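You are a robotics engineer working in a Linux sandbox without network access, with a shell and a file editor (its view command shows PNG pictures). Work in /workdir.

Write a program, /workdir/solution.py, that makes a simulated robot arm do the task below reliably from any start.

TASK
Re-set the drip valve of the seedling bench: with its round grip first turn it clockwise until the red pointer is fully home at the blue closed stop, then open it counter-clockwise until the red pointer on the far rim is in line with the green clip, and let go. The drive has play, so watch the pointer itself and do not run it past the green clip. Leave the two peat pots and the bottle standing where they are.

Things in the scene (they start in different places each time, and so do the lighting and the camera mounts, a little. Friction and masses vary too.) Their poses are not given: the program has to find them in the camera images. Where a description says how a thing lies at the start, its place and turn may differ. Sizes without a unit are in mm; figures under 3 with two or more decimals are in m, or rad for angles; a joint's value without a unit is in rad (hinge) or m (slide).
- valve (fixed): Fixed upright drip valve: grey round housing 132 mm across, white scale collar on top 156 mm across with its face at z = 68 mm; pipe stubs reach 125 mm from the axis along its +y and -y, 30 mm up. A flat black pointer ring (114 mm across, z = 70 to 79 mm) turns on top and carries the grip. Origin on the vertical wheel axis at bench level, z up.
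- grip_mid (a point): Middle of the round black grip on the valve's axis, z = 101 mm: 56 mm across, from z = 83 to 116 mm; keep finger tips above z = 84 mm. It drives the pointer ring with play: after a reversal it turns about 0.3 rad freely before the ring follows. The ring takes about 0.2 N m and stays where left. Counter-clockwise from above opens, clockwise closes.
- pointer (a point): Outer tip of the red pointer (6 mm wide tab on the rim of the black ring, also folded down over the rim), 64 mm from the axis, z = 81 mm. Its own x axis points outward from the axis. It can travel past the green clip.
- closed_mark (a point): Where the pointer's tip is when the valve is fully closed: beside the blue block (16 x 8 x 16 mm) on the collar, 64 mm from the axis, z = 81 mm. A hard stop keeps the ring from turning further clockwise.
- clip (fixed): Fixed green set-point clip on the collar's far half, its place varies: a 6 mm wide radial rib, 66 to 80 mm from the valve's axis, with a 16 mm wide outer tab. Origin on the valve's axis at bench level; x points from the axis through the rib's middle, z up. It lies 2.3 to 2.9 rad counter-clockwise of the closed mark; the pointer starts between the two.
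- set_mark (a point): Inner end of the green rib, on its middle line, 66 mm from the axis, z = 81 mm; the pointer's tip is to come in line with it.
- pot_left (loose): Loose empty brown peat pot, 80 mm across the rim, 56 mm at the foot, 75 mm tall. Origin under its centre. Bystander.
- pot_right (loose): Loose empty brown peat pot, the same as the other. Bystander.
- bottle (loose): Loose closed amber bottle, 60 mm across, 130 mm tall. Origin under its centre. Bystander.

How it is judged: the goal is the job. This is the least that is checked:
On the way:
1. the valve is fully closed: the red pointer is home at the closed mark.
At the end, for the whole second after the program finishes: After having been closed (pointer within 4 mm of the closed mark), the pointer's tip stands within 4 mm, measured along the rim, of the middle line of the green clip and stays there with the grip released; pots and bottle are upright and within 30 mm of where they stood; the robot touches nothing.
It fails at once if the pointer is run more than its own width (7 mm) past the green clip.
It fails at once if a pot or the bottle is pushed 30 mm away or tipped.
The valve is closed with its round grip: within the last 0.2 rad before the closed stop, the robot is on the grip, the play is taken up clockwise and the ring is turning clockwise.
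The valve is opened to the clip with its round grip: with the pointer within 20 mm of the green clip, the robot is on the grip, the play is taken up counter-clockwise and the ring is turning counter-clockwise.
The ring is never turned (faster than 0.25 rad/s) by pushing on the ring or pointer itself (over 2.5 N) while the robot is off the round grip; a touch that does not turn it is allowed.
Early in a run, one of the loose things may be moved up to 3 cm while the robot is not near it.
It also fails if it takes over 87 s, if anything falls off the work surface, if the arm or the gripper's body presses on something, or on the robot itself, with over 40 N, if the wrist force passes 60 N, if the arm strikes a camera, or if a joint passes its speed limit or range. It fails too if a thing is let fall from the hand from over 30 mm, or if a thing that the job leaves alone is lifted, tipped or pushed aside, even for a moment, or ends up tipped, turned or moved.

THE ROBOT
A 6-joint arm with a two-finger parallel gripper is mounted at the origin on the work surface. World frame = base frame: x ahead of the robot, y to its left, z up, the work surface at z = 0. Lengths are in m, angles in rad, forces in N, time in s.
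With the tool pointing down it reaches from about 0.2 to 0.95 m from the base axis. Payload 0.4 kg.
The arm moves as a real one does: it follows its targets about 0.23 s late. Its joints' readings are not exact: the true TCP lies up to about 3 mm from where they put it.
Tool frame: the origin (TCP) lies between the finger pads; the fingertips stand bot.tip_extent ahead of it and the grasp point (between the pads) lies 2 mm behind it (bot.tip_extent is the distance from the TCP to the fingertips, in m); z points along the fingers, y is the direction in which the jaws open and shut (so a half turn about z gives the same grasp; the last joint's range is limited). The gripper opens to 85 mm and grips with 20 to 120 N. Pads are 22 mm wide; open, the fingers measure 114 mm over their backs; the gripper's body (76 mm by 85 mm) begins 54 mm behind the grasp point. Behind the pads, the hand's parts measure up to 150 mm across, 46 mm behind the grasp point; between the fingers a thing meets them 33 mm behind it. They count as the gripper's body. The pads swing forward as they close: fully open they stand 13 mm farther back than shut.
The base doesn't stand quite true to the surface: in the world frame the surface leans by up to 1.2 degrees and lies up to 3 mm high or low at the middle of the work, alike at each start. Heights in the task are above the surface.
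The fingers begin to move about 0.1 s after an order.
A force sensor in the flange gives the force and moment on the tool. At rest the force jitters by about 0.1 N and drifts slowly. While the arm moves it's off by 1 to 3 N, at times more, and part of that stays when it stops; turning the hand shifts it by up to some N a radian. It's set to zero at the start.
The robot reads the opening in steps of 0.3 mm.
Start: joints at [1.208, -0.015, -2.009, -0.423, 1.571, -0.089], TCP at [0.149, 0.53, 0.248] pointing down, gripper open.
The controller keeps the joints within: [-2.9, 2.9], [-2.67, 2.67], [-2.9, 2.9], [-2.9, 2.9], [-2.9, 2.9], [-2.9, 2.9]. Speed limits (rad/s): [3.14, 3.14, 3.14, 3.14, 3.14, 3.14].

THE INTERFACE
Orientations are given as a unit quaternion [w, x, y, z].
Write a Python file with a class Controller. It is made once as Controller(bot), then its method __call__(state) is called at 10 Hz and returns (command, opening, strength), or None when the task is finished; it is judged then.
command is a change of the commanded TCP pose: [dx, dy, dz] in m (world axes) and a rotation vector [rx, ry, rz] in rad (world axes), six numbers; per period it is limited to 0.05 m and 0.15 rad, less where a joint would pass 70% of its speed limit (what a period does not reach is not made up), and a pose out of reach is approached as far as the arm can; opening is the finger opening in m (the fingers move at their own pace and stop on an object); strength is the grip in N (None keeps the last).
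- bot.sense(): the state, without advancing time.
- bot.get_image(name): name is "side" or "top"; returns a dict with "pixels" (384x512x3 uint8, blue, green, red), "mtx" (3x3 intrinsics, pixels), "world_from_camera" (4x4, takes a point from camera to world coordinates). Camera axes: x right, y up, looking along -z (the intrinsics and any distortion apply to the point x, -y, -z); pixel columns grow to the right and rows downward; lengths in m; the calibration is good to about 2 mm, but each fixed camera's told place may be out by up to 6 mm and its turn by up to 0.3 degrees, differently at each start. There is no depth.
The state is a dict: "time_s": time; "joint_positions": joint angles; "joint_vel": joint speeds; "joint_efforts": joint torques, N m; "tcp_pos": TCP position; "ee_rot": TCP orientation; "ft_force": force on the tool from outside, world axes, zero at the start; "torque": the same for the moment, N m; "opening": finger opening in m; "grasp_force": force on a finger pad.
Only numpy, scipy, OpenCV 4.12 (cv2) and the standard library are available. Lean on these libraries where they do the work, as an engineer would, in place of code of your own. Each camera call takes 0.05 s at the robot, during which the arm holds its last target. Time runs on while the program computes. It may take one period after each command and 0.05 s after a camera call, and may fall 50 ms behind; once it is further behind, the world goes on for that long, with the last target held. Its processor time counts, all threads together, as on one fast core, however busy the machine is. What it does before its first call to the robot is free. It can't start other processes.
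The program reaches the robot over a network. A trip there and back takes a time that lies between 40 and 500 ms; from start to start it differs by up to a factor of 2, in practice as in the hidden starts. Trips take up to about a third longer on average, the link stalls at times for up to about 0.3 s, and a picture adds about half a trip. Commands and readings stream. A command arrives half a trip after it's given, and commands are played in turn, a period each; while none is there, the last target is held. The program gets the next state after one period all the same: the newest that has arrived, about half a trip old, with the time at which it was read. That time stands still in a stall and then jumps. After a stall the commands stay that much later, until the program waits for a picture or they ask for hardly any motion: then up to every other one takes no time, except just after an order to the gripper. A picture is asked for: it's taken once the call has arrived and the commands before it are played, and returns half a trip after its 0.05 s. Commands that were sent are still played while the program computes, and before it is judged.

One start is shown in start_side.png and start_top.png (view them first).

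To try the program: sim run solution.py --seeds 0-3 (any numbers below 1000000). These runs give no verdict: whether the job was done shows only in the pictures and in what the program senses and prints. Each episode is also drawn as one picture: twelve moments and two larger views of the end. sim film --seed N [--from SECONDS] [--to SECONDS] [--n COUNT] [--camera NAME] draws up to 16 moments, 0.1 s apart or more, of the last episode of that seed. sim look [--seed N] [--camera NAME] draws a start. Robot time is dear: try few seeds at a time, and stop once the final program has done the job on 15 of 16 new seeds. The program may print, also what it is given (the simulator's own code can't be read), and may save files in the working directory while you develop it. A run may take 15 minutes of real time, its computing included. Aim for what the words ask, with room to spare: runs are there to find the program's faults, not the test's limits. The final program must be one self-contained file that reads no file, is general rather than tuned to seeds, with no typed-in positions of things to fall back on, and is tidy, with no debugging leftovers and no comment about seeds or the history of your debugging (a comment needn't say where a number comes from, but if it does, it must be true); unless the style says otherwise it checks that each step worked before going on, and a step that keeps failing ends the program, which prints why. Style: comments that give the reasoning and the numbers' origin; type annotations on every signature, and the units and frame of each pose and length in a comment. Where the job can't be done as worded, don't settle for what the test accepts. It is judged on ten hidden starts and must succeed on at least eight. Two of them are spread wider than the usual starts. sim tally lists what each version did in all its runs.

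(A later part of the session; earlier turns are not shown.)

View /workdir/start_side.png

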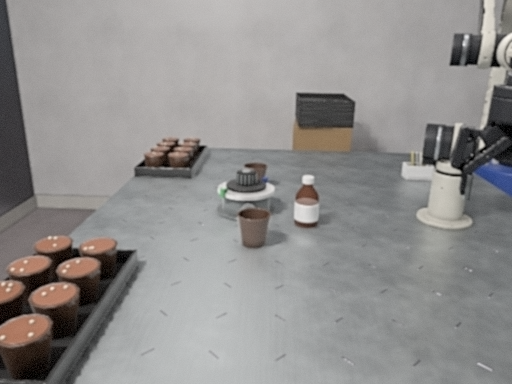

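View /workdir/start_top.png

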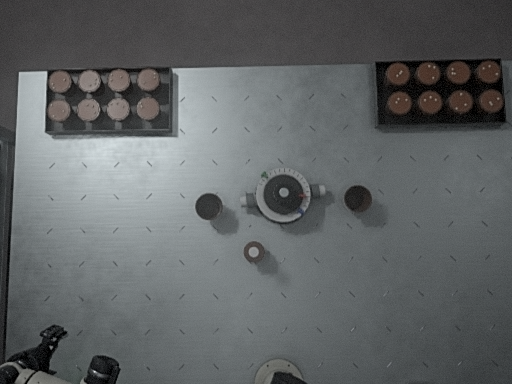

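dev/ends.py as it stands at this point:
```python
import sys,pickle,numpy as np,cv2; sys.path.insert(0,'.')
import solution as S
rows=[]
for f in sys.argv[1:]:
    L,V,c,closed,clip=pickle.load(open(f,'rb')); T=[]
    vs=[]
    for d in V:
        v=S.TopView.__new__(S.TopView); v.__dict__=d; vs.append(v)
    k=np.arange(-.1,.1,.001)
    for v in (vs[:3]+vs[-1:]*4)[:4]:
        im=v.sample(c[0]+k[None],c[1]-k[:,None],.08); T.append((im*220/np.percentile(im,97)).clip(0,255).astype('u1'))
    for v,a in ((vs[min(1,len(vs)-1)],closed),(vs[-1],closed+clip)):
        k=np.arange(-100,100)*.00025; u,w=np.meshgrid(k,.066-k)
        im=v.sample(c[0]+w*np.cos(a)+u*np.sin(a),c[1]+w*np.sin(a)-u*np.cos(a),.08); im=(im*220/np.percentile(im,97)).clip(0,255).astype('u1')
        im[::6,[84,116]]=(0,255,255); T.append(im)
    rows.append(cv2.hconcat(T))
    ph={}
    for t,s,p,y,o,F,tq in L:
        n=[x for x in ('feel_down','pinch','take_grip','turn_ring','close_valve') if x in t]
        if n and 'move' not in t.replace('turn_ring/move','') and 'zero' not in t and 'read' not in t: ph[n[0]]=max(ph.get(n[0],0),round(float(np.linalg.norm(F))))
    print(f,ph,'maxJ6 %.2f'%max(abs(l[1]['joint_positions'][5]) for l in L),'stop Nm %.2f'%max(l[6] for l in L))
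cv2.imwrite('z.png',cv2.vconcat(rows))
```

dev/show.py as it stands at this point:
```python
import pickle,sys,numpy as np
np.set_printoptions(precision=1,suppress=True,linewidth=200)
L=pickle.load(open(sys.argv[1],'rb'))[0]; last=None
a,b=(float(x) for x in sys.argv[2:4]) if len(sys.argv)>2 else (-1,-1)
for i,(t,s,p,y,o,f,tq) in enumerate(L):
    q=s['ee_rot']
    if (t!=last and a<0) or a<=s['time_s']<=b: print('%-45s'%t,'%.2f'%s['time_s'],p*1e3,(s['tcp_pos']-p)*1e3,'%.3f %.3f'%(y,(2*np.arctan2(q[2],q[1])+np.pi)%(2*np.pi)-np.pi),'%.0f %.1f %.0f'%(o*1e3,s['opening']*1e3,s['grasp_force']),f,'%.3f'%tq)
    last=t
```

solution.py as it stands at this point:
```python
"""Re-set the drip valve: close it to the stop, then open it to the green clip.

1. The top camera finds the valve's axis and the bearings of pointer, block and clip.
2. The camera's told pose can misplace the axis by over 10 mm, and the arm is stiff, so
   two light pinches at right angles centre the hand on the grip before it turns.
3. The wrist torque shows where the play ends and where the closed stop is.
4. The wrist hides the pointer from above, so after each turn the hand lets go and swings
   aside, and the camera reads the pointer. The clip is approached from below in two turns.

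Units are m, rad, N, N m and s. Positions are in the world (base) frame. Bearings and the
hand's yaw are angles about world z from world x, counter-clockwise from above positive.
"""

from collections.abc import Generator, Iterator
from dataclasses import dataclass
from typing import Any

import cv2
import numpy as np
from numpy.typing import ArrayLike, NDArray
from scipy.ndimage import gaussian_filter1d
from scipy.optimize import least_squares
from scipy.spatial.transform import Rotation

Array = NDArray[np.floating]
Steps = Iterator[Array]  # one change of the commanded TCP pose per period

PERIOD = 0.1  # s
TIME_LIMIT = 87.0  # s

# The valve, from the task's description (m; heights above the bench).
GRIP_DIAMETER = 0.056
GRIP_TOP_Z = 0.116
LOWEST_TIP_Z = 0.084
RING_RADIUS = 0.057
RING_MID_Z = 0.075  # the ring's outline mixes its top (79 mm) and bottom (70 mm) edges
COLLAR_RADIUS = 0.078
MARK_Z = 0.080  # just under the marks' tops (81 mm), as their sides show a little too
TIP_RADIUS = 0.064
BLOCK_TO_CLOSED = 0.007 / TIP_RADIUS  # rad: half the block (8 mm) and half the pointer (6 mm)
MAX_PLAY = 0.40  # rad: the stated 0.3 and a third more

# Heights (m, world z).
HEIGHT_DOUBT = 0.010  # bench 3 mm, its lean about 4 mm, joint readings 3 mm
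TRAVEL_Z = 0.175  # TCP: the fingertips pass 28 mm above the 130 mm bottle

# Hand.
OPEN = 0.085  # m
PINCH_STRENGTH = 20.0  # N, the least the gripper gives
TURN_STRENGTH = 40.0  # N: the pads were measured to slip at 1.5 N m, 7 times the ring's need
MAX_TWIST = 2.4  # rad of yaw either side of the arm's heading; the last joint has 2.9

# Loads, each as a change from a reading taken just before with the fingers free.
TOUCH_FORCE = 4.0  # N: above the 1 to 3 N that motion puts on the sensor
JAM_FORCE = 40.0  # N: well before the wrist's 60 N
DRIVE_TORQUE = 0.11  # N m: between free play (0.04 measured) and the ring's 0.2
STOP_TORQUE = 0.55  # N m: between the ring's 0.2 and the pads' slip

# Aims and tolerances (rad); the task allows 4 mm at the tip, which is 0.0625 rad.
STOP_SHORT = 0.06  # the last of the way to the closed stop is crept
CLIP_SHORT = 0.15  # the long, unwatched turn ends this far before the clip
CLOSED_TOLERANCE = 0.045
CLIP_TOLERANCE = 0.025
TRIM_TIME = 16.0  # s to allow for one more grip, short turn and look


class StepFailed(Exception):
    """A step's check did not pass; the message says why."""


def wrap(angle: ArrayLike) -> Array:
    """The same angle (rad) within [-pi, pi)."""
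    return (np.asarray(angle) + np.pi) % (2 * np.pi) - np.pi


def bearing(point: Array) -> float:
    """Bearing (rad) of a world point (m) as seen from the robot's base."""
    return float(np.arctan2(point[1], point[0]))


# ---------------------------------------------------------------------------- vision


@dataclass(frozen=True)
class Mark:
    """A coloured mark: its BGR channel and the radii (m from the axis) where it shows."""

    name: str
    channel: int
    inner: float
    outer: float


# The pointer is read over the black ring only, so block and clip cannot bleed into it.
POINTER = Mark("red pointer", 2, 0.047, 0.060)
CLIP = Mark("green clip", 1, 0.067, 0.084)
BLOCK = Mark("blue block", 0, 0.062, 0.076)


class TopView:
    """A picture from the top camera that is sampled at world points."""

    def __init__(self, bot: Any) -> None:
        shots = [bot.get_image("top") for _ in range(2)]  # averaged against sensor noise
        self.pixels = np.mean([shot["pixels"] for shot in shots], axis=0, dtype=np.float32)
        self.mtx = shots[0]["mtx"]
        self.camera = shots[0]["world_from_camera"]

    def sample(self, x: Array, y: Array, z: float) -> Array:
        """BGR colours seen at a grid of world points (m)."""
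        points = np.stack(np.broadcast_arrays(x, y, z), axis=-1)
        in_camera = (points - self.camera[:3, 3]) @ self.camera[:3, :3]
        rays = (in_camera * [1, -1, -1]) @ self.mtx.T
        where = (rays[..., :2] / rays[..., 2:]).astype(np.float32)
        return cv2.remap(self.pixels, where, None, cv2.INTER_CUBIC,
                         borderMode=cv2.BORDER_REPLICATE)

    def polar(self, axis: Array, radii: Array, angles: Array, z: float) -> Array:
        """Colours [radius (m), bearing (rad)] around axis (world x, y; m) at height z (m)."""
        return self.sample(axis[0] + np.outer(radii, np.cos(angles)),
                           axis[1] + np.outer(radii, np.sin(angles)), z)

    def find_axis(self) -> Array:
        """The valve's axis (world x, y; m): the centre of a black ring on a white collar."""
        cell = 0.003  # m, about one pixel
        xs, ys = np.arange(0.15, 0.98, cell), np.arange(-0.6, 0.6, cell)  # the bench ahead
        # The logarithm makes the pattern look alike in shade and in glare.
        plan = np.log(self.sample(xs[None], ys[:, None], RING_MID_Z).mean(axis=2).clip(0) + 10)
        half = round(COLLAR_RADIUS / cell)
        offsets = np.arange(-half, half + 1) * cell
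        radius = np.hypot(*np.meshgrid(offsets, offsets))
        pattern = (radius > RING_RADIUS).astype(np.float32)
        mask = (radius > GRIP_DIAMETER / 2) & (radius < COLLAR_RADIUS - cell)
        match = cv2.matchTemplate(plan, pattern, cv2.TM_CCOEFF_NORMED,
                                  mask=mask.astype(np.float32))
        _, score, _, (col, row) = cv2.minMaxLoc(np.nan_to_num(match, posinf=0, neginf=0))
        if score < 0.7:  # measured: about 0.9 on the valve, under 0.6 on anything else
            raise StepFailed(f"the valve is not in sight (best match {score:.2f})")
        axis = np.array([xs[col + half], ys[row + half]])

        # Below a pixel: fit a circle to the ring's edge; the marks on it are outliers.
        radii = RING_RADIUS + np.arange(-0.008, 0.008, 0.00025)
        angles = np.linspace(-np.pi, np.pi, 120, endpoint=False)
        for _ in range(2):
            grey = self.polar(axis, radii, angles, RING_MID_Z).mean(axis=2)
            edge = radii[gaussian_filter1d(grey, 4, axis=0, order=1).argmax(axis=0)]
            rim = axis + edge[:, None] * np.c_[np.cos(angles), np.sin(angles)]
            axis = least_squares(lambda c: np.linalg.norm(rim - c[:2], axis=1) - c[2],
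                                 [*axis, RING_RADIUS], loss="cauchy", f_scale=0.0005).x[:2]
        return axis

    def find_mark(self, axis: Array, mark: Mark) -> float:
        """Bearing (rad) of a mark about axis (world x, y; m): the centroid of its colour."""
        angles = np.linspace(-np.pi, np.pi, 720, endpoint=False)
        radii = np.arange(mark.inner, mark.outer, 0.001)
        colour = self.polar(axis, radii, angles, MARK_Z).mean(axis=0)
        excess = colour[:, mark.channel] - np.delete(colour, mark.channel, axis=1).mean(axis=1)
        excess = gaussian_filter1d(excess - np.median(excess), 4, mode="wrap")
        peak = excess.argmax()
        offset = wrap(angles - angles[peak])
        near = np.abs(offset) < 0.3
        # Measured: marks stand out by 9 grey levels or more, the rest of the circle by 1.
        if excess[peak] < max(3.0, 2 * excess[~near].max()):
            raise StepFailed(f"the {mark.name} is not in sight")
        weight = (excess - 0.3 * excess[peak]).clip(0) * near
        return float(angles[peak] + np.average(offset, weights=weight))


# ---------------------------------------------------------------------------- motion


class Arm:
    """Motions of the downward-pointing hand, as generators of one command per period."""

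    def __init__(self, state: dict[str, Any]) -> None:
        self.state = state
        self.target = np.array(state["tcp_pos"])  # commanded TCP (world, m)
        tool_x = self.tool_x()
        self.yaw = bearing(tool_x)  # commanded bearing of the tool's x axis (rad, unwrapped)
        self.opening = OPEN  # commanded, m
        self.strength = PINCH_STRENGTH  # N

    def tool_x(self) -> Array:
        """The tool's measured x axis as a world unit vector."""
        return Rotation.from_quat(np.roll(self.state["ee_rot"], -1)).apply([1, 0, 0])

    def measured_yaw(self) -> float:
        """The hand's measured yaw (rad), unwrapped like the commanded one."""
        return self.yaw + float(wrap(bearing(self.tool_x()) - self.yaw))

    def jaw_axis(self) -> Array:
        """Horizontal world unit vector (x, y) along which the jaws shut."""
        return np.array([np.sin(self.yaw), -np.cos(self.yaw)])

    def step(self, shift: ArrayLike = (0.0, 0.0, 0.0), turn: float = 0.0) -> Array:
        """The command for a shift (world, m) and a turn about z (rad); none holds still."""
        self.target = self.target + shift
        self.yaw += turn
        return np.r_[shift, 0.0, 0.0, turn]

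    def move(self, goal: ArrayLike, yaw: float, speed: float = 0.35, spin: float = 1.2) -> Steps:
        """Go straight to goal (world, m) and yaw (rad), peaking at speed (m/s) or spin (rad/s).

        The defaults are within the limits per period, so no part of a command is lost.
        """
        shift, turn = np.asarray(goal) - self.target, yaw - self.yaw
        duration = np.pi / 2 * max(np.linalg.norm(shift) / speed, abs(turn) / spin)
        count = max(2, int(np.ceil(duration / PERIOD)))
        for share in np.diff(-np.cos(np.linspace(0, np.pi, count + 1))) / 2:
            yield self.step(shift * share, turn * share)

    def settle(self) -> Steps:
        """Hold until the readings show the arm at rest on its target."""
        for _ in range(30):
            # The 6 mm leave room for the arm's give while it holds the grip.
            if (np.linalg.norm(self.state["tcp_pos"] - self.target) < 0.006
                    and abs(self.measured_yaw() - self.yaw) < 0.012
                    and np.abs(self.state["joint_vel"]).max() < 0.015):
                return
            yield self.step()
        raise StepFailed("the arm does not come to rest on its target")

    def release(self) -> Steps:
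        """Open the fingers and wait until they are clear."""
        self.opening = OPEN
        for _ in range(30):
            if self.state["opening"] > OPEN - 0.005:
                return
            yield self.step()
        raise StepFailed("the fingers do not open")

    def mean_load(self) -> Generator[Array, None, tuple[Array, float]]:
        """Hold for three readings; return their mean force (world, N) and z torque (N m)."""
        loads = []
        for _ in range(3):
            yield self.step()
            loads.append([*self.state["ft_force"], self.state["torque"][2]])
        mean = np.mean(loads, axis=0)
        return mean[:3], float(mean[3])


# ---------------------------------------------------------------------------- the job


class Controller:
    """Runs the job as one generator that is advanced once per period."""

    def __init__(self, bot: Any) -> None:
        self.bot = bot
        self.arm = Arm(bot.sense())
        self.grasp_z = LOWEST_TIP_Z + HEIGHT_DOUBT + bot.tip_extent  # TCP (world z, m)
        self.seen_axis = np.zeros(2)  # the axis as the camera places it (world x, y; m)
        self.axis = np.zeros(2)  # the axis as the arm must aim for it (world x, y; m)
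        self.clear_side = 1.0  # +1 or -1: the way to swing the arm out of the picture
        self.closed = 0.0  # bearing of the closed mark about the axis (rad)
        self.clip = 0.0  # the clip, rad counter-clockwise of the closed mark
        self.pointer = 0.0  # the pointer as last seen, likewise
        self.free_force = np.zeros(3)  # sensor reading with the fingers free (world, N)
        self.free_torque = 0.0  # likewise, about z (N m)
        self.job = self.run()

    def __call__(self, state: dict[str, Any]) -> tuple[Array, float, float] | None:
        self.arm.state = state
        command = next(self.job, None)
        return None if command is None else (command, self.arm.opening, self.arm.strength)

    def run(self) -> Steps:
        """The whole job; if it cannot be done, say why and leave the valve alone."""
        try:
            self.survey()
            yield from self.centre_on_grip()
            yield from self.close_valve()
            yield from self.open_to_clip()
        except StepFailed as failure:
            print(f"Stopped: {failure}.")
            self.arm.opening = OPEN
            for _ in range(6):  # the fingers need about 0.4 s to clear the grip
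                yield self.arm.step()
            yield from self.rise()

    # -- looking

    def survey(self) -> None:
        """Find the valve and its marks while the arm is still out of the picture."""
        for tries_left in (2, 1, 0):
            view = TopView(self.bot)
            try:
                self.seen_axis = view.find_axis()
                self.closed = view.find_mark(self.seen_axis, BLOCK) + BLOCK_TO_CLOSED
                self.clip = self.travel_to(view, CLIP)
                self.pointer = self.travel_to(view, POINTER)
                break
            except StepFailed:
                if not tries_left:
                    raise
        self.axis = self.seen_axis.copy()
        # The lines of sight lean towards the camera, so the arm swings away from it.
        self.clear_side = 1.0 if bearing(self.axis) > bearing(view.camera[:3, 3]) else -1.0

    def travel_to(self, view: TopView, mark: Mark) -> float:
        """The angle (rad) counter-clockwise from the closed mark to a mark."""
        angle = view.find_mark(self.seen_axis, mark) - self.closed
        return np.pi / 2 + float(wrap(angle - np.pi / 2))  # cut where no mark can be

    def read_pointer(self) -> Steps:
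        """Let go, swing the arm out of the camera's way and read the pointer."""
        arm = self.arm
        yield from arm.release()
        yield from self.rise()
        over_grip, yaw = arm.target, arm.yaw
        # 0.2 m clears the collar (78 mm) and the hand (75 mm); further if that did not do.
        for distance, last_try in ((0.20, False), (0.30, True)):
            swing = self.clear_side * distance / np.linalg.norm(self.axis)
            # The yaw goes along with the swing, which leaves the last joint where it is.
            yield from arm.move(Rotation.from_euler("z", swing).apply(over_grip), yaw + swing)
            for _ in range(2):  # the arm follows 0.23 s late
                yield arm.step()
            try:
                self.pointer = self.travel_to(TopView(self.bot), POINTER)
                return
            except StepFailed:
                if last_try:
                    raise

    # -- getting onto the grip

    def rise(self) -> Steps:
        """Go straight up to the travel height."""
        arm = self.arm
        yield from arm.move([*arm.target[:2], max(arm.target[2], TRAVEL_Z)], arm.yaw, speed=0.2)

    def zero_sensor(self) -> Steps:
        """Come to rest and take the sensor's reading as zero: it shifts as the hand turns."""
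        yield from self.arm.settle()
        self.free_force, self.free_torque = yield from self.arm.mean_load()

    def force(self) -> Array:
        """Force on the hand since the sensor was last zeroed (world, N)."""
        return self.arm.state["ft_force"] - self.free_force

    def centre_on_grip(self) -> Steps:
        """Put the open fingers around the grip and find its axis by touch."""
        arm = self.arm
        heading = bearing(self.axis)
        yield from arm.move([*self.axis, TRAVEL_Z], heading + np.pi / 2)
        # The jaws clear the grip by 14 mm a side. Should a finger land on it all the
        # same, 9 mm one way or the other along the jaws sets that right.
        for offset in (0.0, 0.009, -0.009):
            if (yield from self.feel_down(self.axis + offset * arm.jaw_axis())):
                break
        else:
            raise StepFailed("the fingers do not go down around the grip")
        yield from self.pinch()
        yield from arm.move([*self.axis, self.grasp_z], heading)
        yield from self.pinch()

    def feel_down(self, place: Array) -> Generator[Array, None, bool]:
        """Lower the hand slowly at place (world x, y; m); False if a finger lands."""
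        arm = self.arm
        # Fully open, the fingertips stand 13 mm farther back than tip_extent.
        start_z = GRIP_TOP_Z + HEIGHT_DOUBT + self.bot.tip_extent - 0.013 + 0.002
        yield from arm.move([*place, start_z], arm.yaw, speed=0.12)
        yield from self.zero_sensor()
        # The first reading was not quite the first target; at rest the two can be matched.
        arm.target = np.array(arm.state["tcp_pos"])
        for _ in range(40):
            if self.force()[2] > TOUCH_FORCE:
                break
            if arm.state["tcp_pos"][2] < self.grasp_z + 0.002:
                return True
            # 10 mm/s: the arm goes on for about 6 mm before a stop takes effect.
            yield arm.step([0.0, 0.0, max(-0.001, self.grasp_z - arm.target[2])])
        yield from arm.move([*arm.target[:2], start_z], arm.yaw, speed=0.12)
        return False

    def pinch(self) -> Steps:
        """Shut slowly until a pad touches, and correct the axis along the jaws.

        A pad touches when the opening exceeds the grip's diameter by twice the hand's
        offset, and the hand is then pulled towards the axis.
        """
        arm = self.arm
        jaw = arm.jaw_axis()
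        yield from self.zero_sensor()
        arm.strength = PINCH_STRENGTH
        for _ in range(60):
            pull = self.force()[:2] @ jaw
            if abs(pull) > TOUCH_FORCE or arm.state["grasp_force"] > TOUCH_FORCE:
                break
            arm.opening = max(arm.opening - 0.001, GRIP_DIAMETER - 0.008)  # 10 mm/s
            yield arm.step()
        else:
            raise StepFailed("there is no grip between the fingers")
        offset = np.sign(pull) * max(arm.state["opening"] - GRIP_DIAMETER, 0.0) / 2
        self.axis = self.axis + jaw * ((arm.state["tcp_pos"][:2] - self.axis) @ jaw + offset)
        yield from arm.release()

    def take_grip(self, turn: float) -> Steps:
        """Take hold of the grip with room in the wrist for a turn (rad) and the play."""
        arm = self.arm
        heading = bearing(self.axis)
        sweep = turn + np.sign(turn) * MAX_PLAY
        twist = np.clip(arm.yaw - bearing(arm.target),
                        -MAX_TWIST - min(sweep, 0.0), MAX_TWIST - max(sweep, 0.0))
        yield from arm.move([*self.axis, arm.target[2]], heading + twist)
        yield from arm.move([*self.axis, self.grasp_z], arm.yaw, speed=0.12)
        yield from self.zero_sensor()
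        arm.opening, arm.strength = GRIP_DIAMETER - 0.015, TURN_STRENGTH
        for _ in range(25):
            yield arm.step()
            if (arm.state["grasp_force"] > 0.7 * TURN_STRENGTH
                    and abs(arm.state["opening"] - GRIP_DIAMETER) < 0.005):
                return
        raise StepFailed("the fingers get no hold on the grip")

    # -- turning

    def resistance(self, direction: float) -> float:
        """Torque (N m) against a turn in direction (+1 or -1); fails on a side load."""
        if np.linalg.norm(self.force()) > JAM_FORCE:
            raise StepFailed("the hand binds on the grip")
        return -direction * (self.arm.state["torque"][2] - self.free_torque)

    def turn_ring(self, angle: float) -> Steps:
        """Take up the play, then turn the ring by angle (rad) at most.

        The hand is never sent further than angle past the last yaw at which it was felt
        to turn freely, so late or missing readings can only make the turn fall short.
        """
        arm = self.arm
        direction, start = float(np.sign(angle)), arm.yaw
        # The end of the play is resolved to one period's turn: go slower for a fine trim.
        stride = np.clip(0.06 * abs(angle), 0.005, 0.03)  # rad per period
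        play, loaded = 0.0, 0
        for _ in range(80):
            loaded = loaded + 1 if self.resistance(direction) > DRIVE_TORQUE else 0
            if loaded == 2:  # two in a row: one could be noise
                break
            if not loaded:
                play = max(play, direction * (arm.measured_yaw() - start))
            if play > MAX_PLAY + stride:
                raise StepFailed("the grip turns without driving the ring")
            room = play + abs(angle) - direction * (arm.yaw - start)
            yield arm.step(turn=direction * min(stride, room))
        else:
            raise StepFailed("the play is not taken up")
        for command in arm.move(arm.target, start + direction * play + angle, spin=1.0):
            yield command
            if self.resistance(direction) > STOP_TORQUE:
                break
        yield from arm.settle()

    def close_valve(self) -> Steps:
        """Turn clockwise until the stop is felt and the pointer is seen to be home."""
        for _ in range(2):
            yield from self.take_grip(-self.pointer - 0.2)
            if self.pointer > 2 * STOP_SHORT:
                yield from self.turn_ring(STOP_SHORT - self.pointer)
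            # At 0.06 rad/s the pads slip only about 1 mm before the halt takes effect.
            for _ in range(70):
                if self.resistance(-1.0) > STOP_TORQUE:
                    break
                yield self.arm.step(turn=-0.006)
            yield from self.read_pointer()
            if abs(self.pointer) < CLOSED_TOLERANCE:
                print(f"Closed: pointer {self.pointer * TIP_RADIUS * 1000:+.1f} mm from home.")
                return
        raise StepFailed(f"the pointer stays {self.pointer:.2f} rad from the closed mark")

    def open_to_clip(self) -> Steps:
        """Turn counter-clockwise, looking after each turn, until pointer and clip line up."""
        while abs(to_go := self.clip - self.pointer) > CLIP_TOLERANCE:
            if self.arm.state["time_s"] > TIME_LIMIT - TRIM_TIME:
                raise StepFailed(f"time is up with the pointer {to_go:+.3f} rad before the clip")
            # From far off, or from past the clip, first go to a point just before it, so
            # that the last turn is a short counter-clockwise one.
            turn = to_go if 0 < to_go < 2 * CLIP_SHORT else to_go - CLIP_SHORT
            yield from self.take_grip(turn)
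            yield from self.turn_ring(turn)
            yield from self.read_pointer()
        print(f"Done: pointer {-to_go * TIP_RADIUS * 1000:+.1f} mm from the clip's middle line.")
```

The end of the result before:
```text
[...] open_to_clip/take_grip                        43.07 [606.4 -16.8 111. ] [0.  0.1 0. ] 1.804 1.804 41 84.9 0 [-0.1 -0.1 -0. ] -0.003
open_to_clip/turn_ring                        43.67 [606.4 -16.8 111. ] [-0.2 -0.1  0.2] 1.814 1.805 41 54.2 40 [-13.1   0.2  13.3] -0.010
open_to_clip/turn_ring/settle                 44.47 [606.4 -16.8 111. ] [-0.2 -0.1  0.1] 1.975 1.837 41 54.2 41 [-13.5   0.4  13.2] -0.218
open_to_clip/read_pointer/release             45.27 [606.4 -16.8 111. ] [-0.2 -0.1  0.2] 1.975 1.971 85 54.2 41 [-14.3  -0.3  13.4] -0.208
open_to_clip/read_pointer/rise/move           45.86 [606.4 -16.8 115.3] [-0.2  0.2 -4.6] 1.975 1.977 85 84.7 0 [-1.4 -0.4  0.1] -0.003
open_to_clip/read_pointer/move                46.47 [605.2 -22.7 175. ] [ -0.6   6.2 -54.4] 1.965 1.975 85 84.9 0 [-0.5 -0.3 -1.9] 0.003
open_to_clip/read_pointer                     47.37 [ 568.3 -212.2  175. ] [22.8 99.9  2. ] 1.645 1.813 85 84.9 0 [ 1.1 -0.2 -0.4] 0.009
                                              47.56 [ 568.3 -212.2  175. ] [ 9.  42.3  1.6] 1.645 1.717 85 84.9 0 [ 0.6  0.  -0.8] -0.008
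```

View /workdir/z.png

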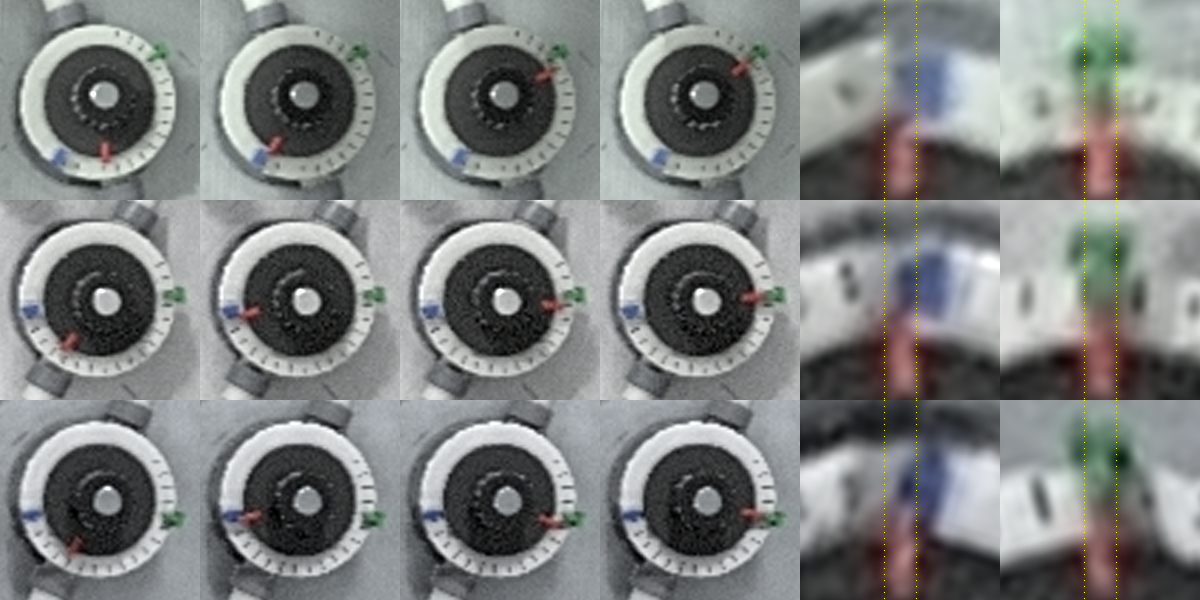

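```bash
cd /workdir; python3 - <<'E'
s=open('solution.py').read()
def rep(a,b):
    global s
    assert s.count(a)==1,a
    s=s.replace(a,b)
rep('''PINCH_STRENGTH = 20.0 ''','''PINCHED = 0.055  # m: the opening that is read with both pads lightly on the grip (measured)
PINCH_STRENGTH = 20.0 ''')
rep('''JAM_FORCE = 40.0  # N: well before the wrist's 60 N''','''JAM_FORCE = 42.0  # N: the wrist's 60 N less the 15 N that a long turn shifts the sensor by''')
rep('''TRIM_TIME = 16.0  # s to allow for one more grip, short turn and look
''','''
# Time to allow (s), from measured durations with a few seconds added.
TURN_TIME = 16.0  # to grip, turn and look once
CENTRING_TIME = 24.0
''')
rep('''        for _ in range(60):
            pull''','''        for _ in range(80):
            pull''')
rep('''            arm.opening = max(arm.opening - 0.001, GRIP_DIAMETER - 0.008)  # 10 mm/s
''','''            # 6 mm/s: the fingers go on for a round trip, against a stiff arm.
            arm.opening = max(arm.opening - 0.0006, GRIP_DIAMETER - 0.008)
''')
rep('max(arm.state["opening"] - GRIP_DIAMETER, 0.0)','max(arm.state["opening"] - PINCHED, 0.0)')
a=s.index('    def run(self)'); b=s.index('    # -- looking')
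s=s[:a]+'''    def run(self) -> Steps:
        """The whole job; if it cannot be done, say why and end."""
        try:
            self.survey()
            yield from self.reset_valve()
        except StepFailed as failure:
            print(f"Stopped: {failure}.")

    def reset_valve(self) -> Steps:
        """Centre, close and open; after a failed step back off, look and centre anew."""
        for tries_left in (2, 1, 0):
            try:
                yield from self.centre_on_grip()
                if not self.was_closed:
                    yield from self.close_valve()
                yield from self.open_to_clip()
                return
            except StepFailed as failure:
                yield from self.read_pointer()
                if not tries_left or self.time_left() < CENTRING_TIME + TURN_TIME:
                    raise
                print(f"Trying again: {failure}.")

    def time_left(self) -> float:
        """Seconds until the task's time limit."""
        return TIME_LIMIT - self.arm.state["time_s"]

'''+s[b:]
rep('''        self.free_force = np.zeros(3)  #''','''        self.was_closed = False
        self.free_force = np.zeros(3)  #''')
rep('''                print(f"Closed:''','''                self.was_closed = True
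                print(f"Closed:''')
rep('if self.arm.state["time_s"] > TIME_LIMIT - TRIM_TIME:','if self.time_left() < TURN_TIME:')
rep('''        yield from self.rise()
        over_grip''','''        yield from arm.move([*arm.target[:2], TRAVEL_Z], arm.yaw, speed=0.2)
        over_grip''')
a=s.index('    def rise(self)'); b=s.index('    def zero_sensor')
s=s[:a]+s[b:]
open('solution.py','w').write(s)
E
cat >> dev/ends.py <<'E'
for f in sys.argv[1:]:
    L=pickle.load(open(f,'rb'))[0]; seg=[]; prev=''
    for l in L:
        if l[0].endswith('turn_ring'):
            if not prev.endswith('turn_ring'): seg.append([])
            seg[-1].append(l[6])
        prev=l[0]
    print(f,' | '.join('%.2f..%.2f'%(np.median(x[:4]),np.median(x[-4:]) if len(x)<30 else np.median(x[20:30])) for x in seg))
E
rm dev/run_*; cat solution.py dev/wrap.txt > trial.py; sim run trial.py --seeds 2-5; python3 dev/ends.py dev/run_*
```

View /workdir/z.png

```text
seed 2: ran (50.66 s)
  peaks (forces smoothed over 0.04 s; joint_speed as a share of its limit): {'wrist_N': 28.2, 'joint_speed': 0.36}
  printed:
    t 0.0 ptr 0.748 clip 2.591 axis [0.628 0.02 ] [0. 0.]
    Closed: pointer +0.6 mm from home.
    t 28.6 ptr 0.009 clip 2.591 axis [0.628 0.02 ] [-7.1  1.3]
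    t 40.7 ptr 2.408 clip 2.591 axis [0.628 0.02 ] [-7.1  1.3]
    Done: pointer -0.5 mm from the clip's middle line.
    t 48.6 ptr 2.584 clip 2.591 axis [0.628 0.02 ] [-7.1  1.3]
seed 3: ran (50.57 s)
  peaks (forces smoothed over 0.04 s; joint_speed as a share of its limit): {'wrist_N': 22.22, 'joint_speed': 0.36}
  printed:
    t 0.0 ptr 0.921 clip 2.649 axis [ 0.462 -0.112] [0. 0.]
    Closed: pointer +0.4 mm from home.
    t 29.0 ptr 0.006 clip 2.649 axis [ 0.462 -0.112] [-0.3  6.7]
    t 41.0 ptr 2.493 clip 2.649 axis [ 0.462 -0.112] [-0.3  6.7]
    Done: pointer -0.6 mm from the clip's middle line.
    t 48.6 ptr 2.640 clip 2.649 axis [ 0.462 -0.112] [-0.3  6.7]
seed 4: ran (52.27 s)
  peaks (forces smoothed over 0.04 s; joint_speed as a share of its limit): {'wrist_N': 20.14, 'joint_speed': 0.36}
  printed:
    t 0.0 ptr 0.602 clip 2.647 axis [ 0.631 -0.085] [0. 0.]
    Closed: pointer +0.0 mm from home.
    t 30.3 ptr 0.001 clip 2.647 axis [ 0.631 -0.085] [5.3 2.8]
    t 42.5 ptr 2.479 clip 2.647 axis [ 0.631 -0.085] [5.3 2.8]
    Done: pointer -0.1 mm from the clip's middle line.
    t 50.2 ptr 2.644 clip 2.647 axis [ 0.631 -0.085] [5.3 2.8]
seed 5: ran (50.38 s)
  peaks (forces smoothed over 0.04 s; joint_speed as a share of its limit): {'wrist_N': 25.06, 'joint_speed': 0.36}
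  printed:
    t 0.0 ptr 0.533 clip 2.582 axis [0.476 0.119] [0. 0.]
    Closed: pointer +0.1 mm from home.
    t 29.5 ptr 0.001 clip 2.582 axis [0.476 0.119] [1.  1.8]
    t 41.1 ptr 2.408 clip 2.582 axis [0.476 0.119] [1.  1.8]
    Done: pointer -0.0 mm from the clip's middle line.
    t 48.5 ptr 2.582 clip 2.582 axis [0.476 0.119] [1.  1.8]
seed 2 drawn, picture: /workdir/pics/film_12_2.png
seed 3 drawn, picture: /workdir/pics/film_12_3.png
seed 4 drawn, picture: /workdir/pics/film_12_4.png
seed 5 drawn, picture: /workdir/pics/film_12_5.png
4 run
dev/run_461_388.pkl {'feel_down': 1, 'pinch': 21, 'take_grip': 8, 'turn_ring': 14, 'close_valve': 5} maxJ6 2.09 stop Nm 1.47
dev/run_476_618.pkl {'feel_down': 1, 'pinch': 9, 'take_grip': 3, 'turn_ring': 29, 'close_valve': 17} maxJ6 2.10 stop Nm 0.98
dev/run_628_519.pkl {'feel_down': 1, 'pinch': 28, 'take_grip': 1, 'turn_ring': 13, 'close_valve': 8} maxJ6 2.08 stop Nm 1.45
dev/run_630_415.pkl {'feel_down': 1, 'pinch': 10, 'take_grip': 1, 'turn_ring': 20, 'close_valve': 12} maxJ6 2.08 stop Nm 1.46
dev/run_461_388.pkl -0.00..0.24 | -0.01..-0.24 | -0.01..-0.20
dev/run_476_618.pkl 0.01..0.20 | -0.04..-0.17 | -0.10..-0.25
dev/run_628_519.pkl 0.01..0.22 | -0.00..-0.22 | -0.01..-0.21
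dev/run_630_415.pkl -0.00..0.20 | -0.01..-0.21 | -0.01..-0.21
```

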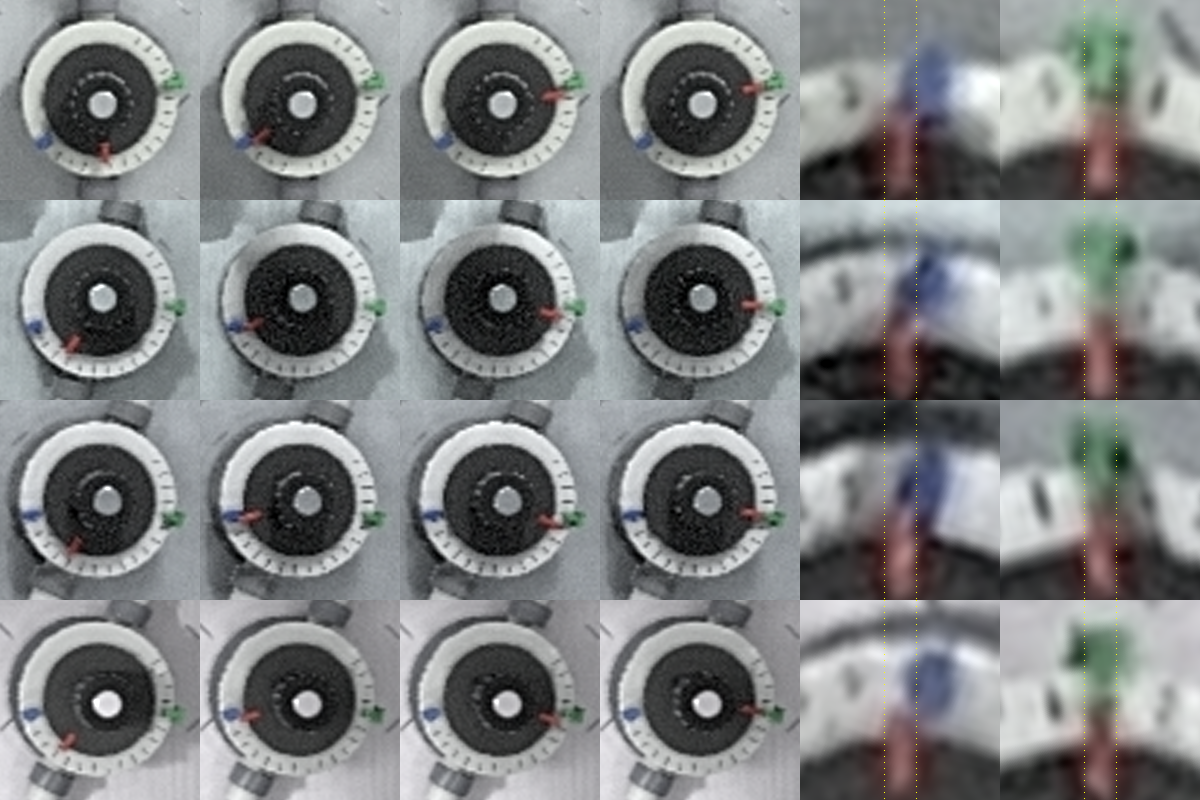

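```bash
cd /workdir; python3 dev/show.py dev/run_476* | grep -E "pinch|turn_ring|release"; python3 dev/show.py dev/run_476* 12 14.2;  python3 dev/show.py dev/run_476* 32.5 39.5 | sed -n '1~3p'; python3 dev/show.py dev/run_476* 44.3 46.5
```

View /workdir/pics/film_12_5.png

```text
reset_valve/centre_on_grip/pinch/zero_sensor/settle 6.77 [476.5 119.6 111. ] [-0.1 -0.   1.7] 1.815 1.815 85 84.9 0 [ 0.3 -0.1  0.1] 0.015
reset_valve/centre_on_grip/pinch/zero_sensor/mean_load 6.97 [476.5 119.6 111. ] [-0.1 -0.   0.3] 1.815 1.815 85 84.9 0 [ 0.2  0.4 -0.3] -0.005
reset_valve/centre_on_grip/pinch              7.26 [476.5 119.6 111. ] [-0.1  0.  -0.1] 1.815 1.815 84 84.9 0 [ 0.  -0.1 -0.1] 0.001
reset_valve/centre_on_grip/pinch/release      12.36 [476.5 119.6 111. ] [0.4 0.2 0.3] 1.815 1.813 85 56.0 5 [2.8 0.5 0.2] -0.012
reset_valve/centre_on_grip/pinch/zero_sensor/settle 14.96 [477.5 119.2 111. ] [-1.2 -0.  -1. ] 0.245 0.399 85 84.9 0 [3.6 1.  0.6] -0.049
reset_valve/centre_on_grip/pinch/zero_sensor/mean_load 15.66 [477.5 119.2 111. ] [-0.6 -0.1 -0.6] 0.245 0.245 85 84.9 0 [ 4.2  0.3 -0.2] -0.078
reset_valve/centre_on_grip/pinch              15.97 [477.5 119.2 111. ] [-0.1 -0.  -0.2] 0.245 0.244 84 84.9 0 [-0.  -0.2  0. ] 0.008
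reset_valve/centre_on_grip/pinch/release      21.07 [477.5 119.2 111. ] [-0.1  1.1  0. ] 0.245 0.244 85 55.8 7 [-2.3 -0.2  3.9] 0.004
reset_valve/close_valve/turn_ring             22.87 [477.2 120.6 111. ] [ 0.4 -0.2  0.3] 0.219 0.247 41 54.4 40 [-8.1 -2.7 12.1] 0.016
reset_valve/close_valve/turn_ring/settle      24.57 [477.2 120.6 111. ] [ 0.4 -0.4  0.3] -0.389 -0.137 41 54.4 40 [-7.7 -4.3 11.5] 0.185
reset_valve/close_valve/read_pointer/release  27.27 [477.2 120.6 111. ] [ 0.3 -0.5  0.3] -0.503 -0.469 85 54.4 40 [-8.8 -5.7 12.9] 0.585
reset_valve/open_to_clip/turn_ring            33.24 [477.2 120.6 111. ] [ 0.1 -0.4  0.2] -0.473 -0.503 41 54.4 39 [-11.3  -2.7  16.2] -0.022
reset_valve/open_to_clip/turn_ring/settle     38.34 [477.2 120.6 111. ] [-0.1 -0.4  0.2] 2.202 2.129 41 54.4 40 [-20.3  -2.3  18.7] -0.101
reset_valve/open_to_clip/read_pointer/release 38.94 [477.2 120.6 111. ] [-0.1 -0.4  0.2] 2.202 2.195 85 54.4 40 [-21.2  -2.5  18.7] -0.120
reset_valve/open_to_clip/turn_ring            44.87 [477.2 120.6 111. ] [-0.1 -0.2  0.1] 2.084 2.072 41 54.2 40 [-14.1  -3.1  12.4] -0.092
reset_valve/open_to_clip/turn_ring/settle     45.58 [477.2 120.6 111. ] [-0.1 -0.2  0.1] 2.248 2.110 41 54.2 40 [-13.1  -2.4  15.2] -0.238
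reset_valve/open_to_clip/read_pointer/release 46.27 [477.2 120.6 111. ] [-0.1 -0.2  0. ] 2.248 2.244 85 54.2 40 [-14.6  -2.8  16.4] -0.262
reset_valve/centre_on_grip/pinch              12.07 [476.5 119.6 111. ] [-0.1  0.  -0.1] 1.815 1.815 56 57.6 0 [0.5 0.1 0.1] -0.006
reset_valve/centre_on_grip/pinch              12.17 [476.5 119.6 111. ] [0.1 0.  0. ] 1.815 1.815 55 57.1 1 [1.9 0.5 0.1] -0.002
reset_valve/centre_on_grip/pinch              12.27 [476.5 119.6 111. ] [0.3 0.1 0.2] 1.815 1.815 54 56.3 2 [ 3.4  0.9 -0.2] -0.016
reset_valve/centre_on_grip/pinch/release      12.36 [476.5 119.6 111. ] [0.4 0.2 0.3] 1.815 1.813 85 56.0 5 [2.8 0.5 0.2] -0.012
reset_valve/centre_on_grip/pinch/release      12.47 [476.5 119.6 111. ] [0.4 0.2 0.4] 1.815 1.813 85 55.5 15 [1.1 0.4 2.4] -0.029
reset_valve/centre_on_grip/pinch/release      12.57 [476.5 119.6 111. ] [0.5 0.2 0.4] 1.815 1.813 85 55.2 20 [-0.5  0.1  4.1] -0.021
reset_valve/centre_on_grip/pinch/release      12.67 [476.5 119.6 111. ] [0.3 0.1 0.2] 1.815 1.813 85 56.5 0 [ 1.1 -0.2  0.2] 0.010
reset_valve/centre_on_grip/pinch/release      12.77 [476.5 119.6 111. ] [ 0.   0.  -0.1] 1.815 1.813 85 70.5 0 [-0.3  0.   0.2] -0.018
reset_valve/centre_on_grip/move               12.86 [476.5 119.6 111. ] [ 0.   0.  -0.1] 1.807 1.813 85 82.6 0 [-0.5  0.  -0.1] -0.009
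reset_valve/centre_on_grip/move               12.97 [476.5 119.6 111. ] [ 0.   0.  -0.1] 1.780 1.813 85 84.9 0 [0.  0.1 0.2] -0.012
reset_valve/centre_on_grip/move               13.06 [476.5 119.6 111. ] [ 0.   0.  -0.1] 1.738 1.813 85 84.9 0 [0.2 0.1 0.3] -0.019
reset_valve/centre_on_grip/move               13.17 [476.6 119.5 111. ] [-0.1  0.1 -0.1] 1.679 1.813 85 84.9 0 [-0.2  0.1 -0.1] -0.002
reset_valve/centre_on_grip/move               13.26 [476.6 119.5 111. ] [-0.1  0.1 -0.1] 1.606 1.809 85 84.9 0 [-0.3 -0.  -0.4] 0.007
reset_valve/centre_on_grip/move               13.36 [476.7 119.5 111. ] [-0.2  0.1 -0.1] 1.520 1.795 85 84.9 0 [ 0.4  0.  -0.2] 0.019
reset_valve/centre_on_grip/move               13.46 [476.7 119.5 111. ] [-0.3  0.1 -0.2] 1.423 1.768 85 84.9 0 [0.2 0.3 0.1] -0.009
reset_valve/centre_on_grip/move               13.57 [476.8 119.4 111. ] [-0.4  0.1 -0.2] 1.317 1.722 85 84.9 0 [-0.1  0.3  0.7] 0.010
reset_valve/centre_on_grip/move               13.67 [476.9 119.4 111. ] [-0.5  0.2 -0.2] 1.205 1.665 85 84.9 0 [ 0.2  0.  -0.1] 0.014
reset_valve/centre_on_grip/move               13.77 [477.  119.4 111. ] [-0.5  0.2 -0.2] 1.089 1.593 85 84.9 0 [0.8 0.6 0.1] 0.011
reset_valve/centre_on_grip/move               13.87 [477.  119.4 111. ] [-0.6  0.2 -0.2] 0.971 1.508 85 84.9 0 [0.5 0.3 0.6] 0.010
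reset_valve/centre_on_grip/move               13.96 [477.1 119.3 111. ] [-0.7  0.2 -0.3] 0.855 1.421 85 84.9 0 [1.1 1.  0.6] -0.003
reset_valve/centre_on_grip/move               14.07 [477.2 119.3 111. ] [-0.8  0.2 -0.4] 0.743 1.309 85 84.9 0 [ 1.   0.6 -0.5] 0.027
reset_valve/centre_on_grip/move               14.17 [477.3 119.3 111. ] [-0.9  0.2 -0.5] 0.637 1.200 85 84.9 0 [0.9 1.4 0.3] 0.010
reset_valve/open_to_clip/take_grip/zero_sensor/mean_load 32.54 [477.2 120.6 111. ] [ 0.  -0.   0.1] -0.503 -0.503 85 84.9 0 [ 0.6 -2.2  0.4] -0.074
reset_valve/open_to_clip/take_grip            32.84 [477.2 120.6 111. ] [-0.   0.  -0.1] -0.503 -0.503 41 84.9 0 [ 0.   0.1 -0.3] -0.002
reset_valve/open_to_clip/take_grip            33.13 [477.2 120.6 111. ] [-0.1 -0.  -0.1] -0.503 -0.503 41 67.1 0 [ 0.3 -0.2 -0.1] -0.010
reset_valve/open_to_clip/turn_ring            33.44 [477.2 120.6 111. ] [ 0.1 -0.4  0.2] -0.413 -0.503 41 54.4 39 [-12.   -2.8  15.6] -0.043
reset_valve/open_to_clip/turn_ring            33.74 [477.2 120.6 111. ] [ 0.1 -0.4  0.2] -0.323 -0.463 41 54.4 39 [-11.8  -2.8  15.8] -0.037
reset_valve/open_to_clip/turn_ring            34.04 [477.2 120.6 111. ] [ 0.1 -0.4  0.2] -0.233 -0.378 41 54.4 39 [-12.3  -2.1  16.1] -0.012
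reset_valve/open_to_clip/turn_ring            34.34 [477.2 120.6 111. ] [ 0.1 -0.4  0.2] -0.143 -0.289 41 54.4 39 [-12.   -1.8  15.4] 0.008
reset_valve/open_to_clip/turn_ring            34.64 [477.2 120.6 111. ] [ 0.1 -0.4  0.2] -0.053 -0.200 41 54.4 39 [-12.1  -1.4  14.9] -0.185
reset_valve/open_to_clip/turn_ring            34.94 [477.2 120.6 111. ] [ 0.1 -0.4  0.2] -0.014 -0.110 41 54.4 39 [-11.6  -1.8  14.5] -0.180
reset_valve/open_to_clip/turn_ring            35.24 [477.2 120.6 111. ] [ 0.1 -0.4  0.2] 0.098 -0.051 41 54.4 39 [-11.6  -1.5  14.4] -0.163
reset_valve/open_to_clip/turn_ring            35.53 [477.2 120.6 111. ] [ 0.2 -0.4  0.2] 0.277 0.024 41 54.4 39 [-11.5  -0.2  14.6] -0.179
reset_valve/open_to_clip/turn_ring            35.84 [477.2 120.6 111. ] [ 0.1 -0.4  0.2] 0.511 0.169 41 54.4 39 [-11.5  -0.8  14.5] -0.166
reset_valve/open_to_clip/turn_ring            36.14 [477.2 120.6 111. ] [ 0.2 -0.3  0.2] 0.783 0.372 41 54.4 39 [-11.9   0.5  13.7] -0.166
reset_valve/open_to_clip/turn_ring            36.44 [477.2 120.6 111. ] [ 0.2 -0.3  0.2] 1.074 0.622 41 54.4 39 [-12.5   0.4  14.5] -0.127
reset_valve/open_to_clip/turn_ring            36.74 [477.2 120.6 111. ] [ 0.1 -0.2  0.2] 1.366 0.903 41 54.4 39 [-14.9   0.1  14.8] -0.118
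reset_valve/open_to_clip/turn_ring            37.04 [477.2 120.6 111. ] [ 0.1 -0.2  0.2] 1.638 1.195 41 54.4 40 [-17.   -0.8  16.8] -0.110
reset_valve/open_to_clip/turn_ring            37.34 [477.2 120.6 111. ] [ 0.  -0.2  0.2] 1.872 1.478 41 54.4 40 [-19.3  -0.2  18.1] -0.114
reset_valve/open_to_clip/turn_ring            37.63 [477.2 120.6 111. ] [-0.1 -0.3  0.2] 2.051 1.727 41 54.4 40 [-20.4  -0.8  18.4] -0.127
reset_valve/open_to_clip/turn_ring            37.94 [477.2 120.6 111. ] [-0.1 -0.3  0.1] 2.163 1.944 41 54.4 40 [-20.7  -1.2  18.6] -0.119
reset_valve/open_to_clip/turn_ring            38.24 [477.2 120.6 111. ] [-0.1 -0.4  0.2] 2.202 2.094 41 54.4 40 [-21.5  -2.2  19.3] -0.132
reset_valve/open_to_clip/turn_ring/settle     38.54 [477.2 120.6 111. ] [-0.1 -0.4  0.2] 2.202 2.175 41 54.4 40 [-21.3  -2.5  18.7] -0.122
reset_valve/open_to_clip/turn_ring/settle     38.83 [477.2 120.6 111. ] [-0.1 -0.4  0.2] 2.202 2.194 41 54.4 40 [-21.5  -2.5  18.6] -0.115
reset_valve/open_to_clip/read_pointer/release 39.14 [477.2 120.6 111. ] [-0.1 -0.4  0.2] 2.202 2.196 85 54.4 40 [-21.2  -2.3  18.7] -0.109
reset_valve/open_to_clip/read_pointer/move    39.44 [477.2 120.6 115.3] [-0.2 -0.4 -4.6] 2.202 2.201 85 84.7 0 [-5.2  1.   0.2] 0.111
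reset_valve/open_to_clip/take_grip            44.38 [477.2 120.6 111. ] [-0. -0. -0.] 2.073 2.073 41 84.9 0 [-0.1  0.1 -0. ] -0.006
reset_valve/open_to_clip/take_grip            44.48 [477.2 120.6 111. ] [-0.  -0.  -0.1] 2.073 2.073 41 84.9 0 [ 0.2 -0.1  0.1] 0.013
reset_valve/open_to_clip/take_grip            44.57 [477.2 120.6 111. ] [-0.1 -0.  -0.1] 2.073 2.073 41 84.9 0 [ 0.2 -0.1  0. ] 0.003
reset_valve/open_to_clip/take_grip            44.67 [477.2 120.6 111. ] [-0.1  0.  -0.1] 2.073 2.073 41 80.5 0 [0.1 0.1 0.2] 0.002
reset_valve/open_to_clip/take_grip            44.77 [477.2 120.6 111. ] [-0.1 -0.  -0.1] 2.073 2.073 41 65.8 0 [ 0.1 -0.  -0.1] 0.004
reset_valve/open_to_clip/turn_ring            44.87 [477.2 120.6 111. ] [-0.1 -0.2  0.1] 2.084 2.072 41 54.2 40 [-14.1  -3.1  12.4] -0.092
reset_valve/open_to_clip/turn_ring            44.98 [477.2 120.6 111. ] [-0.1 -0.2  0.1] 2.094 2.072 41 54.2 40 [-13.2  -2.7  14.8] -0.097
reset_valve/open_to_clip/turn_ring            45.08 [477.2 120.6 111. ] [-0.1 -0.2  0.1] 2.105 2.072 41 54.2 40 [-13.   -2.4  14.9] -0.095
reset_valve/open_to_clip/turn_ring            45.17 [477.2 120.6 111. ] [-0.1 -0.2  0.1] 2.115 2.074 41 54.2 40 [-13.2  -2.4  15.3] -0.172
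reset_valve/open_to_clip/turn_ring            45.27 [477.2 120.6 111. ] [-0.1 -0.2  0.1] 2.148 2.078 41 54.2 40 [-13.2  -2.4  14.8] -0.248
reset_valve/open_to_clip/turn_ring            45.38 [477.2 120.6 111. ] [-0.1 -0.2  0.1] 2.214 2.087 41 54.2 40 [-13.   -2.5  15.3] -0.257
reset_valve/open_to_clip/turn_ring            45.48 [477.2 120.6 111. ] [-0.1 -0.2  0.1] 2.248 2.096 41 54.2 40 [-13.2  -2.4  15.4] -0.260
reset_valve/open_to_clip/turn_ring/settle     45.58 [477.2 120.6 111. ] [-0.1 -0.2  0.1] 2.248 2.110 41 54.2 40 [-13.1  -2.4  15.2] -0.238
reset_valve/open_to_clip/turn_ring/settle     45.67 [477.2 120.6 111. ] [-0.1 -0.2  0.1] 2.248 2.138 41 54.2 40 [-13.7  -3.1  16. ] -0.267
reset_valve/open_to_clip/turn_ring/settle     45.77 [477.2 120.6 111. ] [-0.1 -0.2  0.1] 2.248 2.178 41 54.2 40 [-13.3  -2.9  16.1] -0.248
reset_valve/open_to_clip/turn_ring/settle     45.87 [477.2 120.6 111. ] [-0.1 -0.2  0. ] 2.248 2.208 41 54.2 40 [-13.3  -2.5  16.5] -0.253
reset_valve/open_to_clip/turn_ring/settle     45.98 [477.2 120.6 111. ] [-0.1 -0.2  0.1] 2.248 2.229 41 54.2 40 [-14.4  -2.3  16.2] -0.283
reset_valve/open_to_clip/turn_ring/settle     46.07 [477.2 120.6 111. ] [-0.1 -0.2  0. ] 2.248 2.238 41 54.2 40 [-14.7  -2.7  16.3] -0.279
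reset_valve/open_to_clip/turn_ring/settle     46.17 [477.2 120.6 111. ] [-0.1 -0.2  0. ] 2.248 2.242 41 54.2 40 [-14.4  -2.7  16.4] -0.265
reset_valve/open_to_clip/read_pointer/release 46.27 [477.2 120.6 111. ] [-0.1 -0.2  0. ] 2.248 2.244 85 54.2 40 [-14.6  -2.8  16.4] -0.262
reset_valve/open_to_clip/read_pointer/release 46.37 [477.2 120.6 111. ] [-0.1 -0.3  0. ] 2.248 2.245 85 54.2 40 [-14.4  -3.1  16.4] -0.271
reset_valve/open_to_clip/read_pointer/release 46.47 [477.2 120.6 111. ] [-0.1 -0.2  0. ] 2.248 2.245 85 54.2 40 [-14.3  -3.1  16.6] -0.267
```

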